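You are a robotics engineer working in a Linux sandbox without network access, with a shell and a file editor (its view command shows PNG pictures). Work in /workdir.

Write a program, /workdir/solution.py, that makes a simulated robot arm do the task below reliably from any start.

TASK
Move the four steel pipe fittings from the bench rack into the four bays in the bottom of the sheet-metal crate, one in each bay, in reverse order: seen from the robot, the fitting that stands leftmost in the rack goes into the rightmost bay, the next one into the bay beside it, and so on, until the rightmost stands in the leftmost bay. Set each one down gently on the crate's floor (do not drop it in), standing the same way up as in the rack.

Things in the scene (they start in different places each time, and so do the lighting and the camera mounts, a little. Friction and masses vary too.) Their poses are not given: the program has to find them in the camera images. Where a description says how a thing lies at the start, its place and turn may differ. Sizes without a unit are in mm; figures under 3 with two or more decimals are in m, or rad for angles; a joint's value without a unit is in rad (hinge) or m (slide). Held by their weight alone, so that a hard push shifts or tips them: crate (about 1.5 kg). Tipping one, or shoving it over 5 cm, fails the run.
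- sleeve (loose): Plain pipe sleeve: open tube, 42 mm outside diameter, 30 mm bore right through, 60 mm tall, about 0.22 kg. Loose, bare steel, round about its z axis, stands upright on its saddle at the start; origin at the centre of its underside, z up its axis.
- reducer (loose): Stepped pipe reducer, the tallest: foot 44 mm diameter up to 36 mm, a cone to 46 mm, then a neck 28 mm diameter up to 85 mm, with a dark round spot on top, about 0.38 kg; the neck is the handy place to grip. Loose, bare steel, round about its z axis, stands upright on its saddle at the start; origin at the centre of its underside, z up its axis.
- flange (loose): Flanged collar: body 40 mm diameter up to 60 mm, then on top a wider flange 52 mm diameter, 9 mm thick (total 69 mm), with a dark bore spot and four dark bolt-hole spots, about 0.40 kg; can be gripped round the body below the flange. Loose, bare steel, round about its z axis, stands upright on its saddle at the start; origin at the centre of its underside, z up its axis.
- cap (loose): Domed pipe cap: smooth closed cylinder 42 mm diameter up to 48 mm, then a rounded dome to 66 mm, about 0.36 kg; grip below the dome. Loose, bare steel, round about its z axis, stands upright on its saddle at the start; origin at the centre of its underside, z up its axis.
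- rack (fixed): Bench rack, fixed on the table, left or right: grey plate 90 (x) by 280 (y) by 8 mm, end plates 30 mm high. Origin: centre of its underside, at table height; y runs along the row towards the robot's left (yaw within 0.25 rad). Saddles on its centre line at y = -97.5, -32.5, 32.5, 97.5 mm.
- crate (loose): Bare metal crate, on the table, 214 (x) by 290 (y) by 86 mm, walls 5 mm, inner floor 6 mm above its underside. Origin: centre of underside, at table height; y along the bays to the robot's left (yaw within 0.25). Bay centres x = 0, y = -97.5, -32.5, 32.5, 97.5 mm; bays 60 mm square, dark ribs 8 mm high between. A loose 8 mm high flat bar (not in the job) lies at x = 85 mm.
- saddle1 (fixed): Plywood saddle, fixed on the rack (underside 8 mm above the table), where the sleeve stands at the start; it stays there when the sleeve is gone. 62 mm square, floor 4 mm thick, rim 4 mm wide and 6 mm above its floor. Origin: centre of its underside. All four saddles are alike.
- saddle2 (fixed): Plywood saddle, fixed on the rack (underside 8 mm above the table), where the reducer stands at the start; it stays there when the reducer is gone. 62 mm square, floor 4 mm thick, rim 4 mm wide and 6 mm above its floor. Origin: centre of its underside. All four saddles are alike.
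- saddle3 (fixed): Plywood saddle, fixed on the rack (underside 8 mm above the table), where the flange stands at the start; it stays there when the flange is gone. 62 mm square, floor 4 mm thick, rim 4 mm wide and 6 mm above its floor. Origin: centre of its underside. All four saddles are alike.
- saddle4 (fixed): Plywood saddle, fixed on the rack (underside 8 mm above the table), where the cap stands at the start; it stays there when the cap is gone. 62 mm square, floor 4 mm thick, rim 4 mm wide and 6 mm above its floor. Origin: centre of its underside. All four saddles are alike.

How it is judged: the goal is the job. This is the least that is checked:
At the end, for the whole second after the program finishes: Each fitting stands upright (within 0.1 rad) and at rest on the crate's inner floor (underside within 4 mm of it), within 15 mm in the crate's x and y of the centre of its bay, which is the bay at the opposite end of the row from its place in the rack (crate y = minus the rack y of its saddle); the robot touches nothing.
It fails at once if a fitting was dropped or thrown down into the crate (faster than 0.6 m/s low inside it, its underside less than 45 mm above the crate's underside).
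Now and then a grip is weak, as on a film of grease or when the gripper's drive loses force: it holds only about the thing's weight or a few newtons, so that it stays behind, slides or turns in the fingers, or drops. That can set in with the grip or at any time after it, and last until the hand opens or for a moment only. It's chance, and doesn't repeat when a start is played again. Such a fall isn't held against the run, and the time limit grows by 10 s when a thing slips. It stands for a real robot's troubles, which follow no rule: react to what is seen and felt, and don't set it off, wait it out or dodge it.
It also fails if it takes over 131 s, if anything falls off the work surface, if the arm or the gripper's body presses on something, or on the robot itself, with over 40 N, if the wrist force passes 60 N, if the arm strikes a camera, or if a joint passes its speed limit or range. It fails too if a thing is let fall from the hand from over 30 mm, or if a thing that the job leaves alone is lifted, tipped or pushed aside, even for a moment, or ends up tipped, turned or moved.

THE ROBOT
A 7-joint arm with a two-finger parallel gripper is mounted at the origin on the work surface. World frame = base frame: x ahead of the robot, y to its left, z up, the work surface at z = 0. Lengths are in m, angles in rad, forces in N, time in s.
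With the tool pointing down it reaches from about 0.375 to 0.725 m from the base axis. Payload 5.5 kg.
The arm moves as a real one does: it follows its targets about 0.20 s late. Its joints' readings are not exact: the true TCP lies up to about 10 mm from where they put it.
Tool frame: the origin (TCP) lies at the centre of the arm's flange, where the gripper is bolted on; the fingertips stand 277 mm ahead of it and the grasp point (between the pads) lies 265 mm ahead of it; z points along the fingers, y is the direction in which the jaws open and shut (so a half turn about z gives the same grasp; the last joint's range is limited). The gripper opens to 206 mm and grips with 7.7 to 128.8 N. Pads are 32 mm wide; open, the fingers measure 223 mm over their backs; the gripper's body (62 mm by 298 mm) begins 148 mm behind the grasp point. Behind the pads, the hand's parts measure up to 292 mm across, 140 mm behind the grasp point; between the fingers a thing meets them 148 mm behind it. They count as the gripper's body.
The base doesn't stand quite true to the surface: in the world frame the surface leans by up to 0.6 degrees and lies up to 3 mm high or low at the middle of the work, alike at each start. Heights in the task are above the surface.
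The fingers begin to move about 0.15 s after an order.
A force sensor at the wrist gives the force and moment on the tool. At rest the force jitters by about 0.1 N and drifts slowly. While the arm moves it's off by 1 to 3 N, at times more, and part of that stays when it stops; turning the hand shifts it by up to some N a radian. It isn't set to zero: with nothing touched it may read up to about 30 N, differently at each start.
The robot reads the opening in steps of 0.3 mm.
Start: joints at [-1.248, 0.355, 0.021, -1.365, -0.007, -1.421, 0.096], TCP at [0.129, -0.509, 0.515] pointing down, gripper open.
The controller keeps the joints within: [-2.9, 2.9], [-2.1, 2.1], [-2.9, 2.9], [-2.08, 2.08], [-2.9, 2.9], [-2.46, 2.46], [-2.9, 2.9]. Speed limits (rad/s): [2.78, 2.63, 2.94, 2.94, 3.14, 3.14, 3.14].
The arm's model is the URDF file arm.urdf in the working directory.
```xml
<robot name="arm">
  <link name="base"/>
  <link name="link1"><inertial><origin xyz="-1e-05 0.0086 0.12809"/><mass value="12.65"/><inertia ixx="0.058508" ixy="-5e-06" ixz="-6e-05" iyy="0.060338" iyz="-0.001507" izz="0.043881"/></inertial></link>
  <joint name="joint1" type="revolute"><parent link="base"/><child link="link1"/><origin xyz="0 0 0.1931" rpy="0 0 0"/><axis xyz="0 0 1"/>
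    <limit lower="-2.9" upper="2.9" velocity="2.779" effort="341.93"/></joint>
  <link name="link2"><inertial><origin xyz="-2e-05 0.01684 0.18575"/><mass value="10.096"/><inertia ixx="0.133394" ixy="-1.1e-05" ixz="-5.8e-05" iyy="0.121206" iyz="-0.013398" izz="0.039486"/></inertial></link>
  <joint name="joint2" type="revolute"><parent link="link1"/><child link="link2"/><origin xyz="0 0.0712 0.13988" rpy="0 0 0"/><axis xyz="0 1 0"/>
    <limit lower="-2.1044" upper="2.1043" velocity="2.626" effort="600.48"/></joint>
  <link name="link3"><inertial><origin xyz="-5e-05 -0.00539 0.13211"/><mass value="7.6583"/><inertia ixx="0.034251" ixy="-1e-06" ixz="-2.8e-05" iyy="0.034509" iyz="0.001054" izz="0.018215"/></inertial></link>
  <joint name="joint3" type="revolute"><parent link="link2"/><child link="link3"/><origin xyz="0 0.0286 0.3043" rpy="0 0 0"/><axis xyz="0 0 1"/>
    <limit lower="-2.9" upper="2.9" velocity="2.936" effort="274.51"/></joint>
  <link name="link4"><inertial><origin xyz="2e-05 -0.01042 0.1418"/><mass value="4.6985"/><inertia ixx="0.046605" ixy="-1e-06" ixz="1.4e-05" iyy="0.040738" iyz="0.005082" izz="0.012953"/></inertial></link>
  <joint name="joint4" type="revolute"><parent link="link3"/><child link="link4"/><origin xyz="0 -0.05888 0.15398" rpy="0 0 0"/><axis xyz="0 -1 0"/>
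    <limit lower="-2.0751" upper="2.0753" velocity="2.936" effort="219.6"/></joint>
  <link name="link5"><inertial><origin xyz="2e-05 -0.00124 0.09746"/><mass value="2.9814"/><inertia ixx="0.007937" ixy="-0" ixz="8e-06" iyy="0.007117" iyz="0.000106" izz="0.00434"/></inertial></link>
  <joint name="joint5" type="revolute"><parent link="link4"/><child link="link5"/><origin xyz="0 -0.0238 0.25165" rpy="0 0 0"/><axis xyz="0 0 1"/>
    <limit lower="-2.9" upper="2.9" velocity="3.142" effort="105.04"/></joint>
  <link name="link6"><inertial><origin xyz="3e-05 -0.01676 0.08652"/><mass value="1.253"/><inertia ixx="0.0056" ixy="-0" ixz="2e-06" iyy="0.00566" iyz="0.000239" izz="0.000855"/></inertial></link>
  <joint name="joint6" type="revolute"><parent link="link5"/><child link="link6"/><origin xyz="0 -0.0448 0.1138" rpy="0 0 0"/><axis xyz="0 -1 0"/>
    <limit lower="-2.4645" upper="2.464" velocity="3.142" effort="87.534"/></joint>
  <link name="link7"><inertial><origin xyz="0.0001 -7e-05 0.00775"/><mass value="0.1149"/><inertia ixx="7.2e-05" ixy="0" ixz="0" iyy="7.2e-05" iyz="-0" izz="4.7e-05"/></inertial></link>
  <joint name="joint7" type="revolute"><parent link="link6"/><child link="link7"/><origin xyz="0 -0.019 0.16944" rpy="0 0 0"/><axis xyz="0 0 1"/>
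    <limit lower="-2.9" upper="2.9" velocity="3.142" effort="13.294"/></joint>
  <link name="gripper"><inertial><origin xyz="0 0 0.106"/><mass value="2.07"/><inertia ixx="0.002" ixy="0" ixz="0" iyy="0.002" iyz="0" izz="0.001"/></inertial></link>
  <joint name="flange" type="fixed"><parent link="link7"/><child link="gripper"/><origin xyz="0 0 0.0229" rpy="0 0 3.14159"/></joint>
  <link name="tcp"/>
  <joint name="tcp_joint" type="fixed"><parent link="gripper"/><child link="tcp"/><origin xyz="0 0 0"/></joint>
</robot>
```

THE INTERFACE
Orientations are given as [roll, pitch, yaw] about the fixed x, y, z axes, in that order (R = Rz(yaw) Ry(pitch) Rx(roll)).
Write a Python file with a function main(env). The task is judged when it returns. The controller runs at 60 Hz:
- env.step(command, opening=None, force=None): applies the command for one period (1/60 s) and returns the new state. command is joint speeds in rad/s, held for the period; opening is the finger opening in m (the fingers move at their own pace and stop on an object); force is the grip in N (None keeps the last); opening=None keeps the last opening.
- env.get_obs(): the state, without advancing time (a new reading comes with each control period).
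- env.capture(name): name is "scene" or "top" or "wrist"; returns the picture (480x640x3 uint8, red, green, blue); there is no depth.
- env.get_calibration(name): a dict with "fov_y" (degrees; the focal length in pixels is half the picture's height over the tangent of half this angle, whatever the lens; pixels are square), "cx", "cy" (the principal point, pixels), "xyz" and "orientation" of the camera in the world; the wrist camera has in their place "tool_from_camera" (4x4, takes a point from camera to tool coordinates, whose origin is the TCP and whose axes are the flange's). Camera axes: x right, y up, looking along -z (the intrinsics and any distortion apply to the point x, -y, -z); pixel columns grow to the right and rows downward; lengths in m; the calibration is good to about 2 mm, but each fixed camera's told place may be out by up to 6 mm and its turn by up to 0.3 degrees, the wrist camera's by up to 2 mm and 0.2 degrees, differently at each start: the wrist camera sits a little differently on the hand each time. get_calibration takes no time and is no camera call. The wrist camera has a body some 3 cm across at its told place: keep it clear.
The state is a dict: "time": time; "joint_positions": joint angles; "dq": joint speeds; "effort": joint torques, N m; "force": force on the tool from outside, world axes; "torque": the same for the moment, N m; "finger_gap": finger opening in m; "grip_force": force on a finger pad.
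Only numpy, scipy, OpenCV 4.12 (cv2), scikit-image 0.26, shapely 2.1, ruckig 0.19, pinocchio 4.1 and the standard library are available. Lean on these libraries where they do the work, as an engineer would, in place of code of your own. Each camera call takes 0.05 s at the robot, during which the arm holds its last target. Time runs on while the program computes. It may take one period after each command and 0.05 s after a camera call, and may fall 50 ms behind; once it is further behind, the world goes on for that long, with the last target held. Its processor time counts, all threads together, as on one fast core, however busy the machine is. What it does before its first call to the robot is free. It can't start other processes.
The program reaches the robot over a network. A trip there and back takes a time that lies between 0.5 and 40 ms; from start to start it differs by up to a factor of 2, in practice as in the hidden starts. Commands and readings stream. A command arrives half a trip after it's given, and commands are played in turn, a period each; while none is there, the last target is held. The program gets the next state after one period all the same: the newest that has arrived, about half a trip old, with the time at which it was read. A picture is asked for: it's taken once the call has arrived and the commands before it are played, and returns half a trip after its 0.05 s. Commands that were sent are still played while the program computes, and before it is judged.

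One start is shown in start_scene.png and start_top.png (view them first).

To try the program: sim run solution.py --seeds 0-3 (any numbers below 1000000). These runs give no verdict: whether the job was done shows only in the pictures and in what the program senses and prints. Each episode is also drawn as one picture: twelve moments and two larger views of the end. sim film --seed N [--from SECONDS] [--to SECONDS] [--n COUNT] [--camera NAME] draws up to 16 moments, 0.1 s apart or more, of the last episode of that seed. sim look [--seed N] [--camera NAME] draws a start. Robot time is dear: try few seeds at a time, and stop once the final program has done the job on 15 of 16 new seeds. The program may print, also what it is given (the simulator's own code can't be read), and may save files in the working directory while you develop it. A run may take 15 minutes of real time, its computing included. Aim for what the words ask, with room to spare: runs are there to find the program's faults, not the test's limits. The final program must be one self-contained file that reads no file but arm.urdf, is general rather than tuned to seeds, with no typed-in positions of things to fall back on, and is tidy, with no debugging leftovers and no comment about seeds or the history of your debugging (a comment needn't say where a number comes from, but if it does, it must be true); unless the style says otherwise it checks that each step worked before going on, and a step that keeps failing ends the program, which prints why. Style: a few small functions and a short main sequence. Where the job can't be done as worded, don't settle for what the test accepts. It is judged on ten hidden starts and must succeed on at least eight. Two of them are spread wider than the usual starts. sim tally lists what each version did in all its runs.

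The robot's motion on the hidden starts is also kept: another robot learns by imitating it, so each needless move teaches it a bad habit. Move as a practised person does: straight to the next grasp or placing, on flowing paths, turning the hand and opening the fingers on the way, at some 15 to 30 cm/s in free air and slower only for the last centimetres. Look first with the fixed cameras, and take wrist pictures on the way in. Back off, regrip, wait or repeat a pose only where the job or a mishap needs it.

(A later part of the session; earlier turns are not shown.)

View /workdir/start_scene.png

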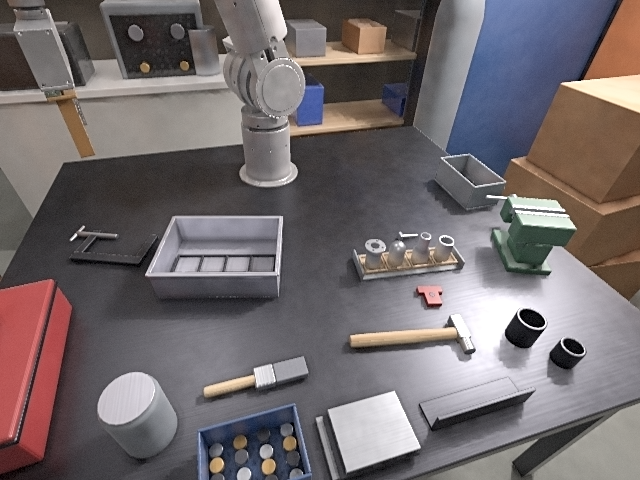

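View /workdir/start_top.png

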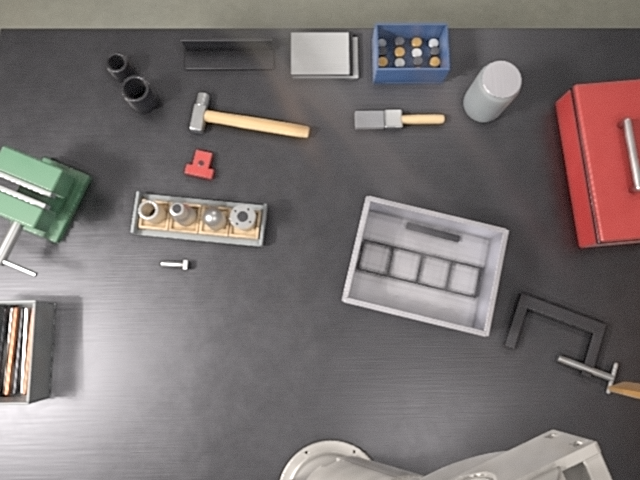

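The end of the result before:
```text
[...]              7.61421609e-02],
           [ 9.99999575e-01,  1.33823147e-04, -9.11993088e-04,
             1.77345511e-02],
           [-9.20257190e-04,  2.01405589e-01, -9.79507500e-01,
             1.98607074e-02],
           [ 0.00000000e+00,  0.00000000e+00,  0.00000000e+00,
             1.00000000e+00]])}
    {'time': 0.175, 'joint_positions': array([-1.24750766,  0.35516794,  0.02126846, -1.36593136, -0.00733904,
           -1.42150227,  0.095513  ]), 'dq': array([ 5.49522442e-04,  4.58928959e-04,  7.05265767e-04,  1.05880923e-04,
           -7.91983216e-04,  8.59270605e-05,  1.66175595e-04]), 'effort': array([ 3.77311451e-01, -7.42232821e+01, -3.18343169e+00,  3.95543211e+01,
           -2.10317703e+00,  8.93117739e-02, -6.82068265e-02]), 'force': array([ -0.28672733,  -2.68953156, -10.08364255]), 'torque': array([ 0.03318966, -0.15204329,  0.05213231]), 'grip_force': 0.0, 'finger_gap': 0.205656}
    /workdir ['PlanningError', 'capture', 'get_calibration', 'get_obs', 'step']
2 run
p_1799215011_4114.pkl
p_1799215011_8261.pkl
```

```bash
cd /workdir; for s in $(seq 13 40); do sim look --seed $s --camera top >/dev/null; done; ls pics | wc -l; cat > dev/t1.py <<'E'
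import cv2,numpy as np,pickle,glob,time
from scipy.spatial.transform import Rotation as Rot
cv2.setNumThreads(1)
D=[pickle.load(open(f,'rb')) for f in sorted(glob.glob('data/p_*'))]
cal=D[0]['top'][1]
def proj(c,P):
    R=Rot.from_euler('xyz',c['orientation']).as_matrix()@np.diag([1,-1,-1]);f=240/np.tan(np.radians(c['fov_y'])/2)
    p=(P-c['xyz'])@R
    return p[...,:2]/p[...,2:]*f+[c['cx'],c['cy']]
def rect(im,c,z,s=0.002):
    X,Y=np.meshgrid(np.arange(.25,.85,s),np.arange(-.6,.6,s),indexing='ij')
    uv=proj(c,np.stack([X,Y,X*0+z],-1)).astype(np.float32)
    return cv2.remap(im,uv,None,cv2.INTER_LINEAR)
out=[]
for d in D:
    out.append(np.hstack([rect(d[n][0],d[n][1],0.014)[::-1,::-1] for n in('top','scene')]))
cv2.imwrite('a.png',cv2.resize(np.vstack(out)[...,::-1],None,fx=1.6,fy=1.6,interpolation=cv2.INTER_CUBIC))
import pinocchio as pin
m=pin.buildModelFromUrdf('arm.urdf');dd=m.createData();pin.framesForwardKinematics(m,dd,D[0]['obs']['joint_positions']);print(dd.oMf[m.getFrameId('tcp')])
E
python3 dev/t1.py
```

View /workdir/a.png

```text
47
  R =
    0.246259    -0.969204  -0.00018327
   -0.969204    -0.246259  0.000923371
-0.000940067 -4.97623e-05           -1
  p = 0.129293 -0.50871 0.515004
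```

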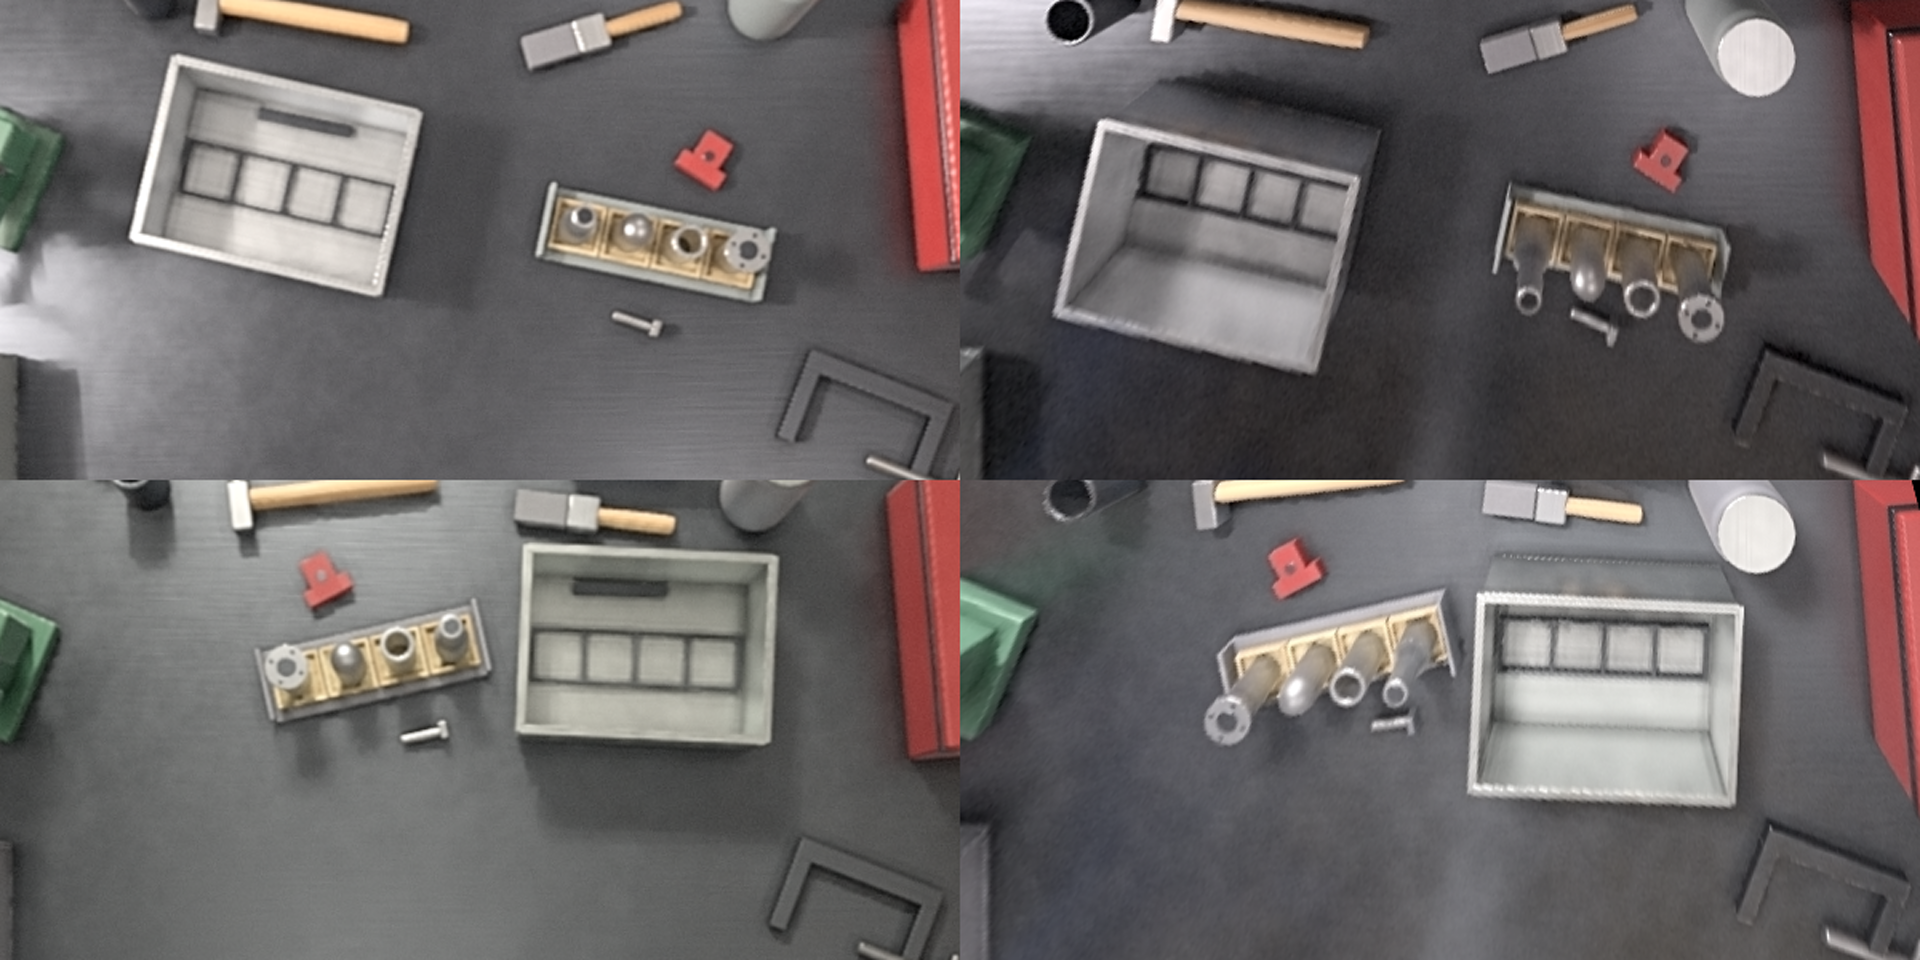

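```bash
cd /workdir; cat > dev/base.py <<'E'
import cv2
import numpy as np
import pinocchio as pin
from ruckig import InputParameter, OutputParameter, Ruckig, Synchronization
from scipy.spatial.transform import Rotation

cv2.setNumThreads(1)
DT = 1 / 60
ROW = np.array([-0.0975, -0.0325, 0.0325, 0.0975])
REACH = 0.265

def pose(xyz=(0, 0, 0), rotvec=(0, 0, 0)):
    T = np.eye(4)
    T[:3, :3], T[:3, 3] = pin.exp3(np.array(rotvec, float)), xyz
    return T

def apply(T, points):
    return np.asarray(points) @ T[:3, :3].T + T[:3, 3]

class View:
    def __init__(self, image, cal, tool=None):
        if tool is None:
            T = pose(cal["xyz"], Rotation.from_euler("xyz", cal["orientation"]).as_rotvec())
        else:
            T = tool @ cal["tool_from_camera"]
        self.image, self.tool = image, tool
        self.eye, self.R = T[:3, 3], T[:3, :3] * [1, -1, -1]
        self.f = image.shape[0] / 2 / np.tan(np.radians(cal["fov_y"]) / 2)
        self.c = np.array([cal["cx"], cal["cy"]])
    def project(self, points):
        p = (points - self.eye) @ self.R
        return p[..., :2] / p[..., 2:] * self.f + self.c

CELL=0.003
GX,GY=np.meshgrid(np.arange(.22,.88,CELL),np.arange(-.62,.62,CELL),indexing='ij')
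def plan(view,z):
    uv=view.project(np.stack([GX,GY,np.full_like(GX,z)],-1)).astype(np.float32)
    return cv2.remap(view.image,uv,None,cv2.INTER_LINEAR,borderMode=cv2.BORDER_REPLICATE).astype(np.float32)

def search(chart, pattern):
    x,y=np.meshgrid(np.arange(-30,31)*CELL,np.arange(-52,53)*CELL,indexing='ij')
    best=(-1,)
    for yaw in np.arange(-.42,.43,.035):
        c,s=np.cos(yaw),np.sin(yaw)
        t=cv2.GaussianBlur(pattern(c*x+s*y,c*y-s*x).astype(np.float32),(0,0),.8)
        _,score,_,(j,i)=cv2.minMaxLoc(cv2.matchTemplate(chart,t,cv2.TM_CCOEFF_NORMED))
        best=max(best,(score,GX[i+30,0],GY[0,j+52],yaw))
    return best
def cell_distance(x,y):
    return np.maximum(abs(x),abs(y[...,None]-ROW).min(-1))
def coarse(view):
    rgb=plan(view,.014)
    wood=np.clip((np.minimum(rgb[...,0],rgb[...,1]*1.25)-rgb[...,2])/(rgb[...,0]+30),0,.3)
    rack=search(wood,lambda x,y:(cell_distance(x,y)<.031)&(cell_distance(x,y)>.021))
    g=np.log(rgb.mean(2)+20)
    ribs=np.minimum(cv2.morphologyEx(g,cv2.MORPH_BLACKHAT,np.ones((6,6))),.5)
    crate=search(ribs,lambda x,y:abs(cell_distance(x,y)-.0325)<.003)
    return rack,crate
E
cat > dev/t2.py <<'E'
import sys;sys.path.insert(0,'dev')
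from base import *
import pickle,glob,time
D=[pickle.load(open(f,'rb')) for f in sorted(glob.glob('data/p_*'))]
cal=D[0]['top'][1];out=[]
for i in range(8,48):
    im=cv2.imread(f'pics/look_{i}.png');v=View(im[...,::-1].copy(),cal);t=time.time();r,c=coarse(v)
    print(i-7,np.round(r,3),np.round(c,3),round(time.time()-t,2))
    for o in r,c:
        T=pose((o[1],o[2],0),(0,0,o[3]))
        for y in ROW: cv2.polylines(im,[v.project(apply(T,[[a*.031,y+b*.031,.014] for a,b in((1,1),(1,-1),(-1,-1),(-1,1))])).round().astype(np.int32)],True,(0,0,255))
    out.append(cv2.resize(im[80:360,60:580],None,fx=.73,fy=.73,interpolation=cv2.INTER_AREA))
cv2.imwrite('a.png',np.vstack([np.hstack(out[5*j:5*j+5]) for j in range(8)]))
E
python3 dev/t2.py
```

View /workdir/a.png

```text
1 [0.694 0.625 0.121 0.245] [ 0.767  0.64  -0.209 -0.   ] 0.23
2 [ 0.718  0.544 -0.224 -0.21 ] [ 0.674  0.613  0.241 -0.21 ] 0.22
3 [0.764 0.547 0.211 0.035] [ 0.705  0.583 -0.185 -0.175] 0.23
4 [ 0.729  0.577 -0.134 -0.175] [ 0.56   0.61   0.343 -0.14 ] 0.23
5 [ 0.756  0.565  0.169 -0.07 ] [ 0.719  0.484 -0.233 -0.21 ] 0.21
6 [ 0.713  0.607 -0.215 -0.07 ] [ 0.734  0.619  0.196 -0.07 ] 0.22
7 [ 0.761  0.454  0.253 -0.14 ] [ 0.665  0.646 -0.182  0.14 ] 0.24
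8 [ 0.708  0.619 -0.164  0.105] [ 0.693  0.508  0.172 -0.07 ] 0.25
9 [0.781 0.448 0.136 0.175] [ 0.7    0.607 -0.152  0.245] 0.27
10 [ 0.688  0.622 -0.305 -0.175] [0.745 0.511 0.184 0.175] 0.21
11 [ 0.712  0.559 -0.239 -0.21 ] [ 0.689  0.427  0.16  -0.175] 0.22
12 [ 0.748  0.502  0.271 -0.14 ] [ 0.729  0.628 -0.251 -0.175] 0.23
13 [ 0.79   0.478  0.22  -0.105] [ 0.718  0.481 -0.239 -0.21 ] 0.22
14 [0.773 0.493 0.112 0.175] [ 0.725  0.643 -0.206  0.105] 0.23
15 [ 0.759  0.568 -0.098 -0.245] [ 0.7    0.487  0.274 -0.07 ] 0.24
16 [ 0.722  0.499  0.208 -0.035] [ 0.727  0.454 -0.149  0.21 ] 0.27
17 [ 0.747  0.514 -0.272 -0.07 ] [0.722 0.538 0.229 0.07 ] 0.24
18 [ 0.767  0.559  0.244 -0.21 ] [ 0.728  0.571 -0.182  0.035] 0.25
19 [ 0.682  0.553  0.343 -0.21 ] [ 0.746  0.637 -0.161  0.035] 0.26
20 [0.783 0.541 0.097 0.035] [ 0.635  0.598 -0.236  0.245] 0.25
21 [ 0.708  0.589 -0.254 -0.175] [ 0.738  0.52   0.187 -0.175] 0.25
22 [0.744 0.526 0.139 0.105] [ 0.643  0.493 -0.206  0.21 ] 0.25
23 [ 0.691  0.637 -0.149 -0.175] [ 0.679  0.595  0.202 -0.14 ] 0.24
24 [ 0.726  0.496  0.265 -0.   ] [ 0.716  0.574 -0.233 -0.21 ] 0.26
25 [ 0.737  0.637 -0.257 -0.035] [0.71  0.598 0.223 0.175] 0.24
26 [ 0.777  0.547 -0.161  0.105] [ 0.645  0.541  0.262 -0.175] 0.23
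27 [ 0.746  0.523  0.238 -0.07 ] [ 0.744  0.595 -0.218 -0.14 ] 0.23
28 [ 0.691  0.631 -0.107 -0.21 ] [0.672 0.496 0.238 0.245] 0.34
29 [ 0.673  0.568 -0.338 -0.07 ] [ 0.661  0.433  0.061 -0.035] 0.26
30 [ 0.69   0.604 -0.113  0.105] [ 0.589  0.619  0.403 -0.14 ] 0.25
31 [ 0.705  0.526  0.316 -0.035] [ 0.745  0.553 -0.14  -0.175] 0.26
32 [ 0.735  0.652  0.127 -0.035] [ 0.685  0.631 -0.278  0.14 ] 0.23
33 [ 0.703  0.622  0.109 -0.14 ] [ 0.626  0.436 -0.227  0.035] 0.25
34 [ 0.75   0.592 -0.098  0.07 ] [0.672 0.478 0.328 0.21 ] 0.25
35 [0.785 0.484 0.127 0.245] [ 0.67   0.61  -0.32   0.245] 0.25
36 [ 0.78   0.46  -0.221 -0.035] [0.712 0.655 0.331 0.175] 0.24
37 [0.737 0.493 0.235 0.14 ] [ 0.716  0.448 -0.149 -0.175] 0.22
38 [ 0.732  0.562 -0.35   0.07 ] [ 0.746  0.52   0.121 -0.   ] 0.23
39 [ 0.704  0.583  0.262 -0.07 ] [ 0.742  0.568 -0.233 -0.105] 0.22
40 [ 0.736  0.616  0.124 -0.175] [ 0.712  0.508 -0.245 -0.035] 0.21
```

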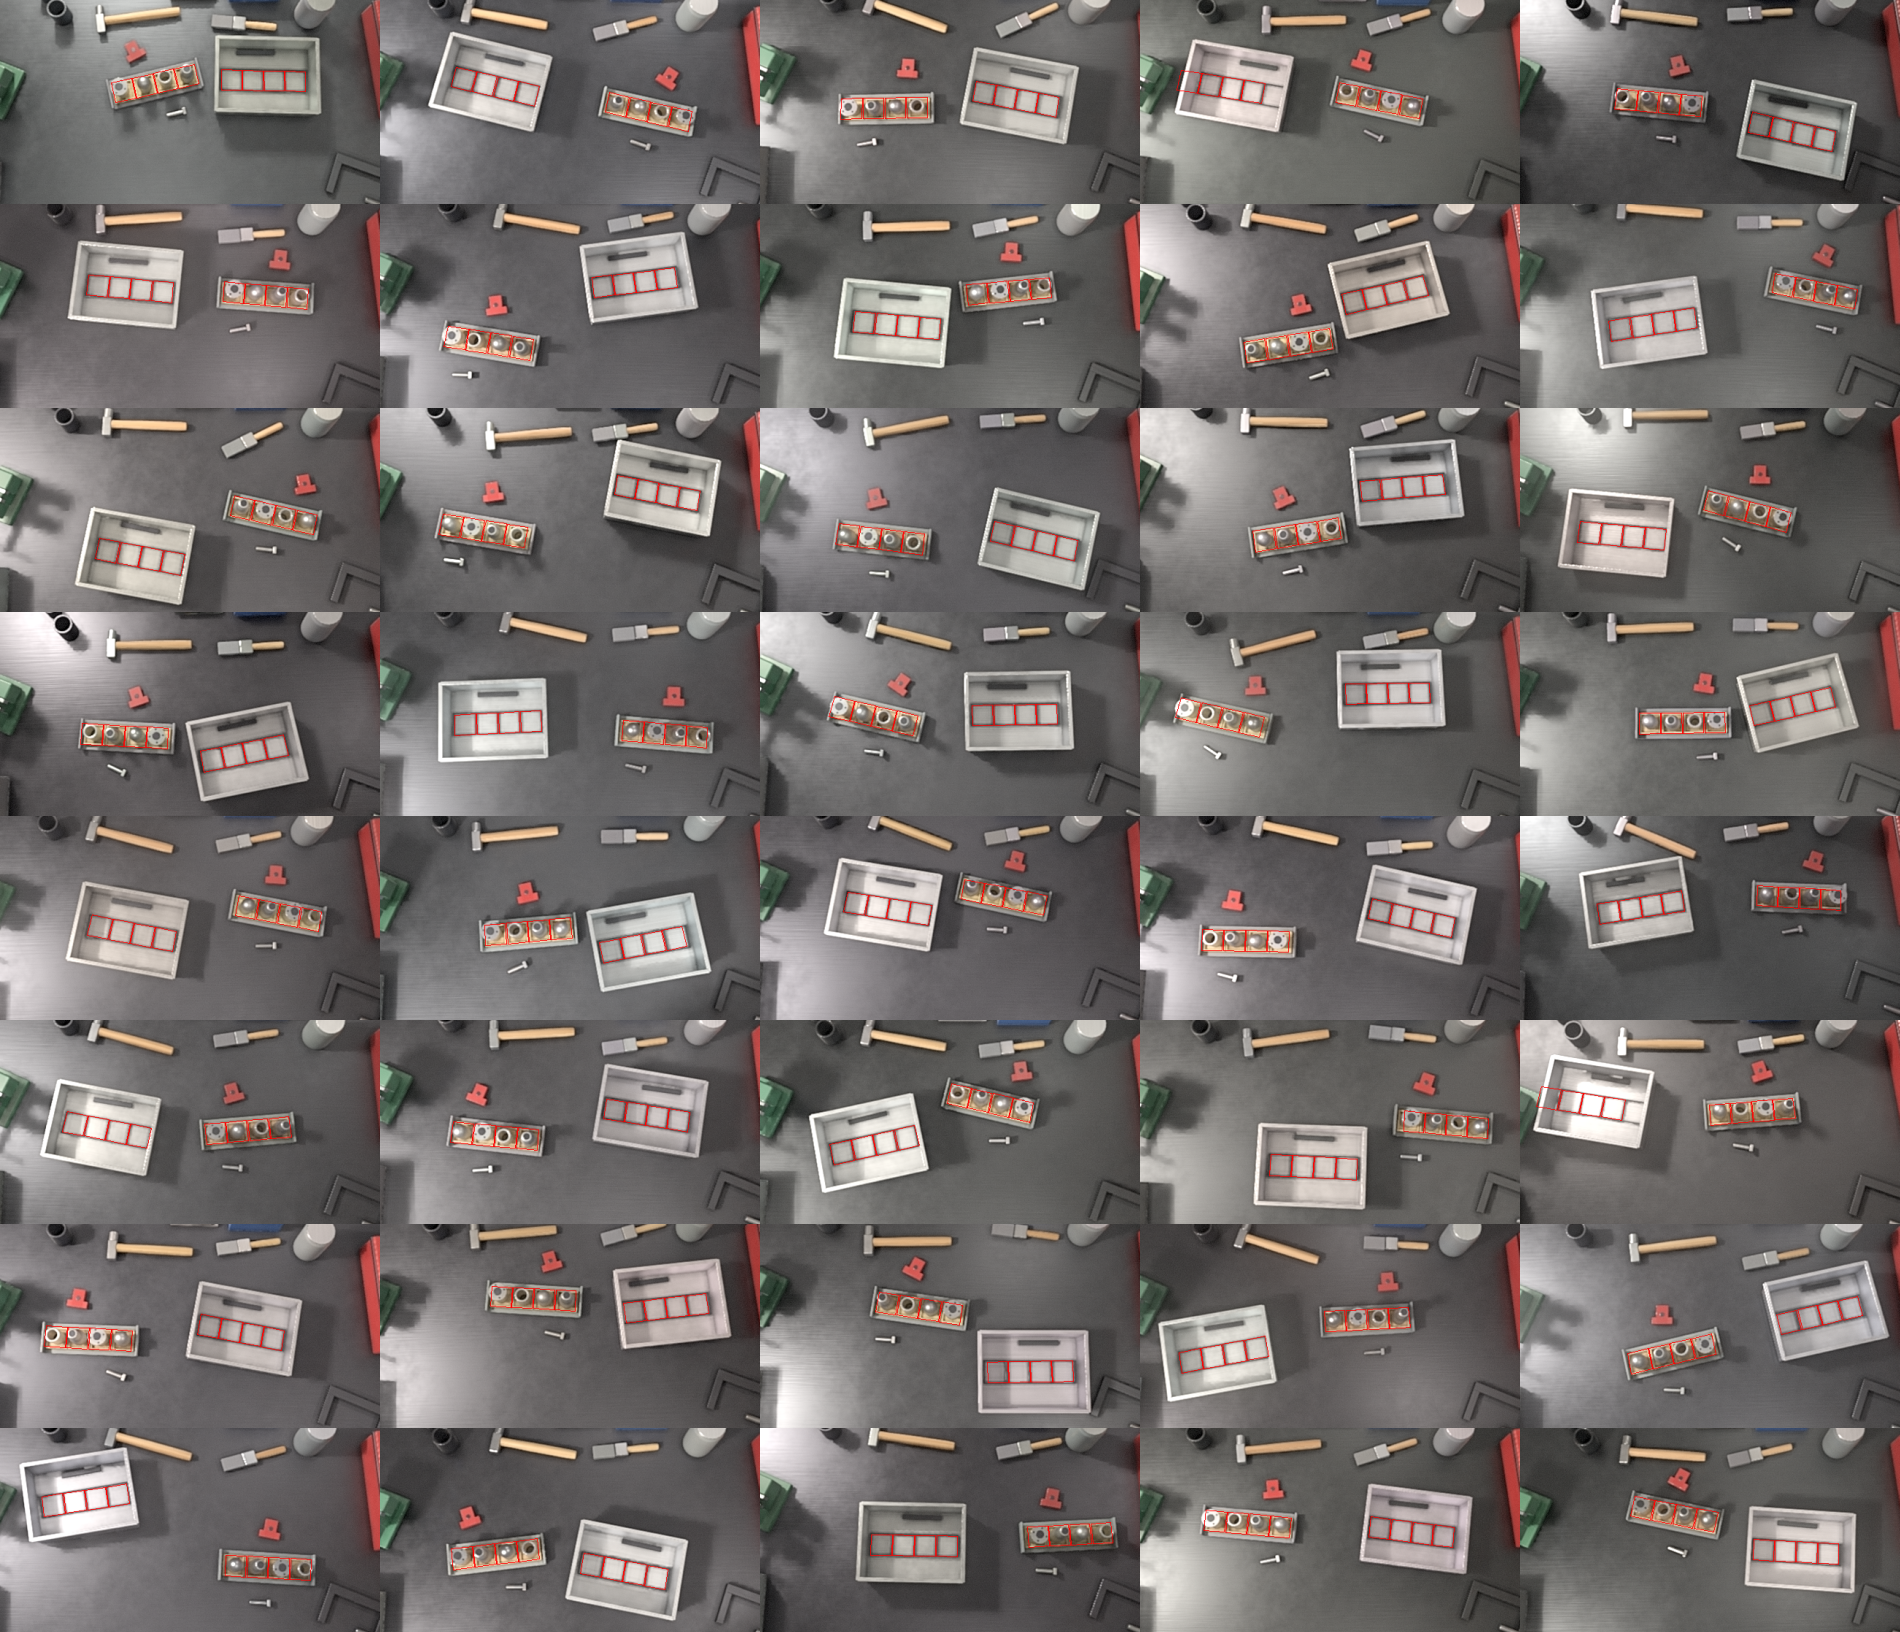

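```bash
cd /workdir; python3 - <<'E'
s=open('dev/base.py').read()
s=s[:s.index('def search')]+'''
def search(*layers):
    x,y=np.meshgrid(np.arange(-40,41)*CELL,np.arange(-54,55)*CELL,indexing='ij')
    best=(-1,)
    for yaw in np.arange(-.42,.43,.035):
        c,s=np.cos(yaw),np.sin(yaw)
        m=sum(cv2.matchTemplate(chart,cv2.GaussianBlur(pattern(c*x+s*y,c*y-s*x).astype(np.float32),(0,0),.8),cv2.TM_CCOEFF_NORMED) for chart,pattern in layers)/len(layers)
        _,score,_,(j,i)=cv2.minMaxLoc(m)
        best=max(best,(score,GX[i+40,0],GY[0,j+54],yaw))
    return best
def cell_distance(x,y):
    return np.maximum(abs(x),abs(abs(abs(y)-.065)-.0325))
def coarse(view):
    rgb=plan(view,.014)
    wood=np.clip((np.minimum(rgb[...,0],rgb[...,1]*1.25)-rgb[...,2])/(rgb[...,0]+30),0,.3)
    rack=search((wood,lambda x,y:abs(cell_distance(x,y)-.026)<.005))
    g=np.log(rgb.mean(2)+20)
    ribs=np.minimum(cv2.morphologyEx(g,cv2.MORPH_BLACKHAT,np.ones((5,5))),.5)
    rim=np.minimum(cv2.morphologyEx(np.log(plan(view,.086).mean(2)+20),cv2.MORPH_GRADIENT,np.ones((3,3))),.5)
    crate=search((ribs,lambda x,y:abs(cell_distance(x,y)-.0325)<.003),(rim,lambda x,y:abs(np.maximum(abs(x)-.107,abs(y)-.145))<.003))
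    return rack,crate

class Axes:
    def __init__(s,p,v,a,j):
        n=len(p);s.otg,s.i,s.o=Ruckig(n,DT),InputParameter(n),OutputParameter(n)
        s.i.current_position=s.i.target_position=list(p);s.i.max_velocity=v;s.i.max_acceleration=a;s.i.max_jerk=j
        s.i.synchronization=Synchronization.Phase
    def step(s):
        s.otg.update(s.i,s.o);s.o.pass_to_input(s.i);return np.array(s.o.new_position)
DOWN=np.array([[0,-1,0],[-1,0,0],[0,0,-1.]])
class Arm:
    def __init__(s,env):
        s.env=env;s.m=pin.buildModelFromUrdf('arm.urdf');s.d=s.m.createData();s.fid=s.m.getFrameId('tcp')
        s.obs=env.get_obs();s.q=s.obs['joint_positions'].copy()
        T=s.fk(s.q);p=apply(T,[0,0,REACH]);Rz=T[:3,:3]@DOWN.T
        s.h=Axes([p[0],p[1],np.arctan2(Rz[1,0],Rz[0,0])],[.25,.25,1],[.8,.8,3],[5,5,20]);s.v=Axes([p[2]],[.2],[.8],[6])
        s.opening=None;s.force=None;s.log=[];s.pics=[]
    def fk(s,q):
        pin.framesForwardKinematics(s.m,s.d,q);return s.d.oMf[s.fid].homogeneous.copy()
    def step(s):
        x,y,yaw=s.h.step();z,=s.v.step();s.p=np.array([x,y,z,yaw])
        R=pin.exp3(np.array([0,0,yaw]))@DOWN;p=np.array([x,y,z])-R[:,2]*REACH
        T=s.fk(s.q);e=np.r_[p-T[:3,3],pin.log3(R@T[:3,:3].T)]
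        J=pin.computeFrameJacobian(s.m,s.d,s.q,s.fid,pin.LOCAL_WORLD_ALIGNED)
        Ji=J.T@np.linalg.inv(J@J.T+1e-5*np.eye(6));n=np.zeros(7);n[2]=-s.q[2]*DT
        dq=Ji@e+n-Ji@J@n;dq/=max(1,abs(dq).max()/DT/2)
        s.q=s.q+dq;s.obs=s.env.step(dq/DT,s.opening,s.force);s.log.append((s.obs,s.q,s.p))
    def go(s,xyyaw=None,z=None,vz=.2,wait=.5,every=None,stop=None):
        if xyyaw is not None:s.h.i.target_position=list(xyyaw)
        if z is not None:s.v.i.target_position=[z];s.v.i.max_velocity=[vz]
        k=0
        while True:
            s.step();k+=1
            if every and k%every==0:s.snap('mov')
            if stop and stop(): s.v.i.target_position=s.v.i.current_position;break
            if all(np.allclose(a.i.current_position,a.i.target_position,atol=1e-5) for a in(s.h,s.v)):break
        for _ in range(int(wait*60)):s.step()
    def snap(s,tag,cam='wrist'):
        t0=s.obs['time'];im=s.env.capture(cam);o=s.env.get_obs();s.pics.append(dict(tag=tag,cam=cam,im=im,t0=t0,obs=o,cal=s.env.get_calibration(cam),k=len(s.log)));return im
'''
open('dev/base.py','w').write(s)
open('dev/exp1.py','w').write(s+'''
import pickle
def main(env):
    a=Arm(env);r,c=coarse(View(a.snap('top','top'),env.get_calibration('top')));a.snap('scene','scene');print(r,c)
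    R=pose((r[1],r[2],0),(0,0,r[3]));C=pose((c[1],c[2],0),(0,0,c[3]))
    a.opening=.085;a.force=30
    k=3
    p=apply(R,[0,ROW[k],0]);a.go([p[0],p[1],r[3]],.17,every=30);a.snap('rack17')
    a.go(z=.125);a.snap('rack12');a.snap('s','scene')
    a.go(z=.05,every=12);a.snap('rack5');a.snap('s','scene')
    a.opening=0;a.go(wait=1.2);a.snap('grip');a.snap('s','scene');print(a.obs)
    a.go(z=.16);a.snap('lift');a.snap('s','scene');print(a.obs)
    p=apply(C,[0,-ROW[k],0]);a.go([p[0],p[1],c[3]],every=25);a.snap('crate16')
    a.go(z=.075);a.snap('crate7');f0=a.obs['force'][2]
    a.go(z=.03,vz=.015,stop=lambda:a.obs['force'][2]-f0>4);a.snap('touch');print(a.obs,a.p)
    a.opening=.085;a.go(wait=.8);a.go(z=.16);a.snap('after');a.snap('t','top')
    pickle.dump((a.log,a.pics,r,c),open('data/exp1.pkl','wb'))
''')
E
python3 dev/t2.py | sed -n '4p;30p;36p'; sim run dev/exp1.py --seeds 3
```

```text
4 [ 0.731  0.577 -0.134 -0.175] [ 0.529  0.601  0.28  -0.14 ] 0.33
30 [ 0.701  0.604 -0.113  0.105] [ 0.561  0.607  0.337 -0.14 ] 0.36
36 [ 0.774  0.46  -0.221 -0.035] [0.442 0.655 0.331 0.175] 0.37
seed 3: ran (21.81 s, 0.07 s of it while the program computed)
  peaks (forces smoothed over 0.04 s; joint_speed as a share of its limit): {'wrist_N': 42.54, 'joint_speed': 0.29}
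  printed:
    (0.7558862566947937, np.float64(0.5230000000000002), np.float64(0.23500000000000076), np.float64(0.0349999999999997)) (0.5128732919692993, np.float64(0.5590000000000003), np.float64(-0.1609999999999996), np.float64(-0.17500000000000016))
    {'time': 9.0083, 'joint_positions': array([ 0.61663733,  0.68670168,  0.04783146, -1.38462382, -0.03478173,
           -1.06184523,  2.20639237]), 'dq': array([ 1.28538893e-02,  5.79064084e-03, -2.04456595e-02,  7.08205806e-03,
            1.52672624e-02,  5.63396655e-05, -1.13324154e-02]), 'effort': array([ 17.27217692, -58.31709904, -19.89312595,  37.58061054,
             2.73530401,  -3.62238908,  -0.54699244]), 'force': array([ 1.08828732, -1.17164681, -0.89311629]), 'torque': array([-0.3294919 ,  0.70308907,  0.01569932]), 'grip_force': 30.00022530555725, 'finger_gap': 0.05016}
    {'time': 10.5417, 'joint_positions': array([ 0.62026246,  0.59670189,  0.04551624, -1.22556634, -0.02435659,
           -1.31351749,  2.19785788]), 'dq': array([-0.00017781,  0.00053257, -0.00289702,  0.01951421,  0.0118125 ,
           -0.00355462, -0.00852349]), 'effort': array([   8.13769127, -112.64738969,  -22.30073646,   39.13174914,
              2.59089741,   -4.76464164,   -0.40219902]), 'force': array([ 3.20392012,  0.32533147, -4.11794584]), 'torque': array([0.02771756, 0.0042645 , 0.03802269]), 'grip_force': 30.00012516975403, 'finger_gap': 0.05016}
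    {'time': 18.0833, 'joint_positions': array([-0.35486284,  0.67031621, -0.01427938, -1.42416397,  0.01131115,
           -1.03863735,  1.37342621]), 'dq': array([-0.00527126,  0.00021431,  0.00651484, -0.00098014, -0.0026759 ,
           -0.00125168,  0.00393508]), 'effort': array([-23.23126962, -47.66342726,   5.31249951,   9.63043439,
            -8.62057373,   8.64530557,   0.4008029 ]), 'force': array([-1.37781232, 12.43047118, 37.6825505 ]), 'torque': array([ 2.96240226,  1.59937411, -0.09069594]), 'grip_force': 29.9978569149971, 'finger_gap': 0.05016} [ 0.54202446 -0.25701084  0.04875    -0.175     ]
seed 3 drawn, picture: /workdir/pics/film_3_3.png
1 run
```

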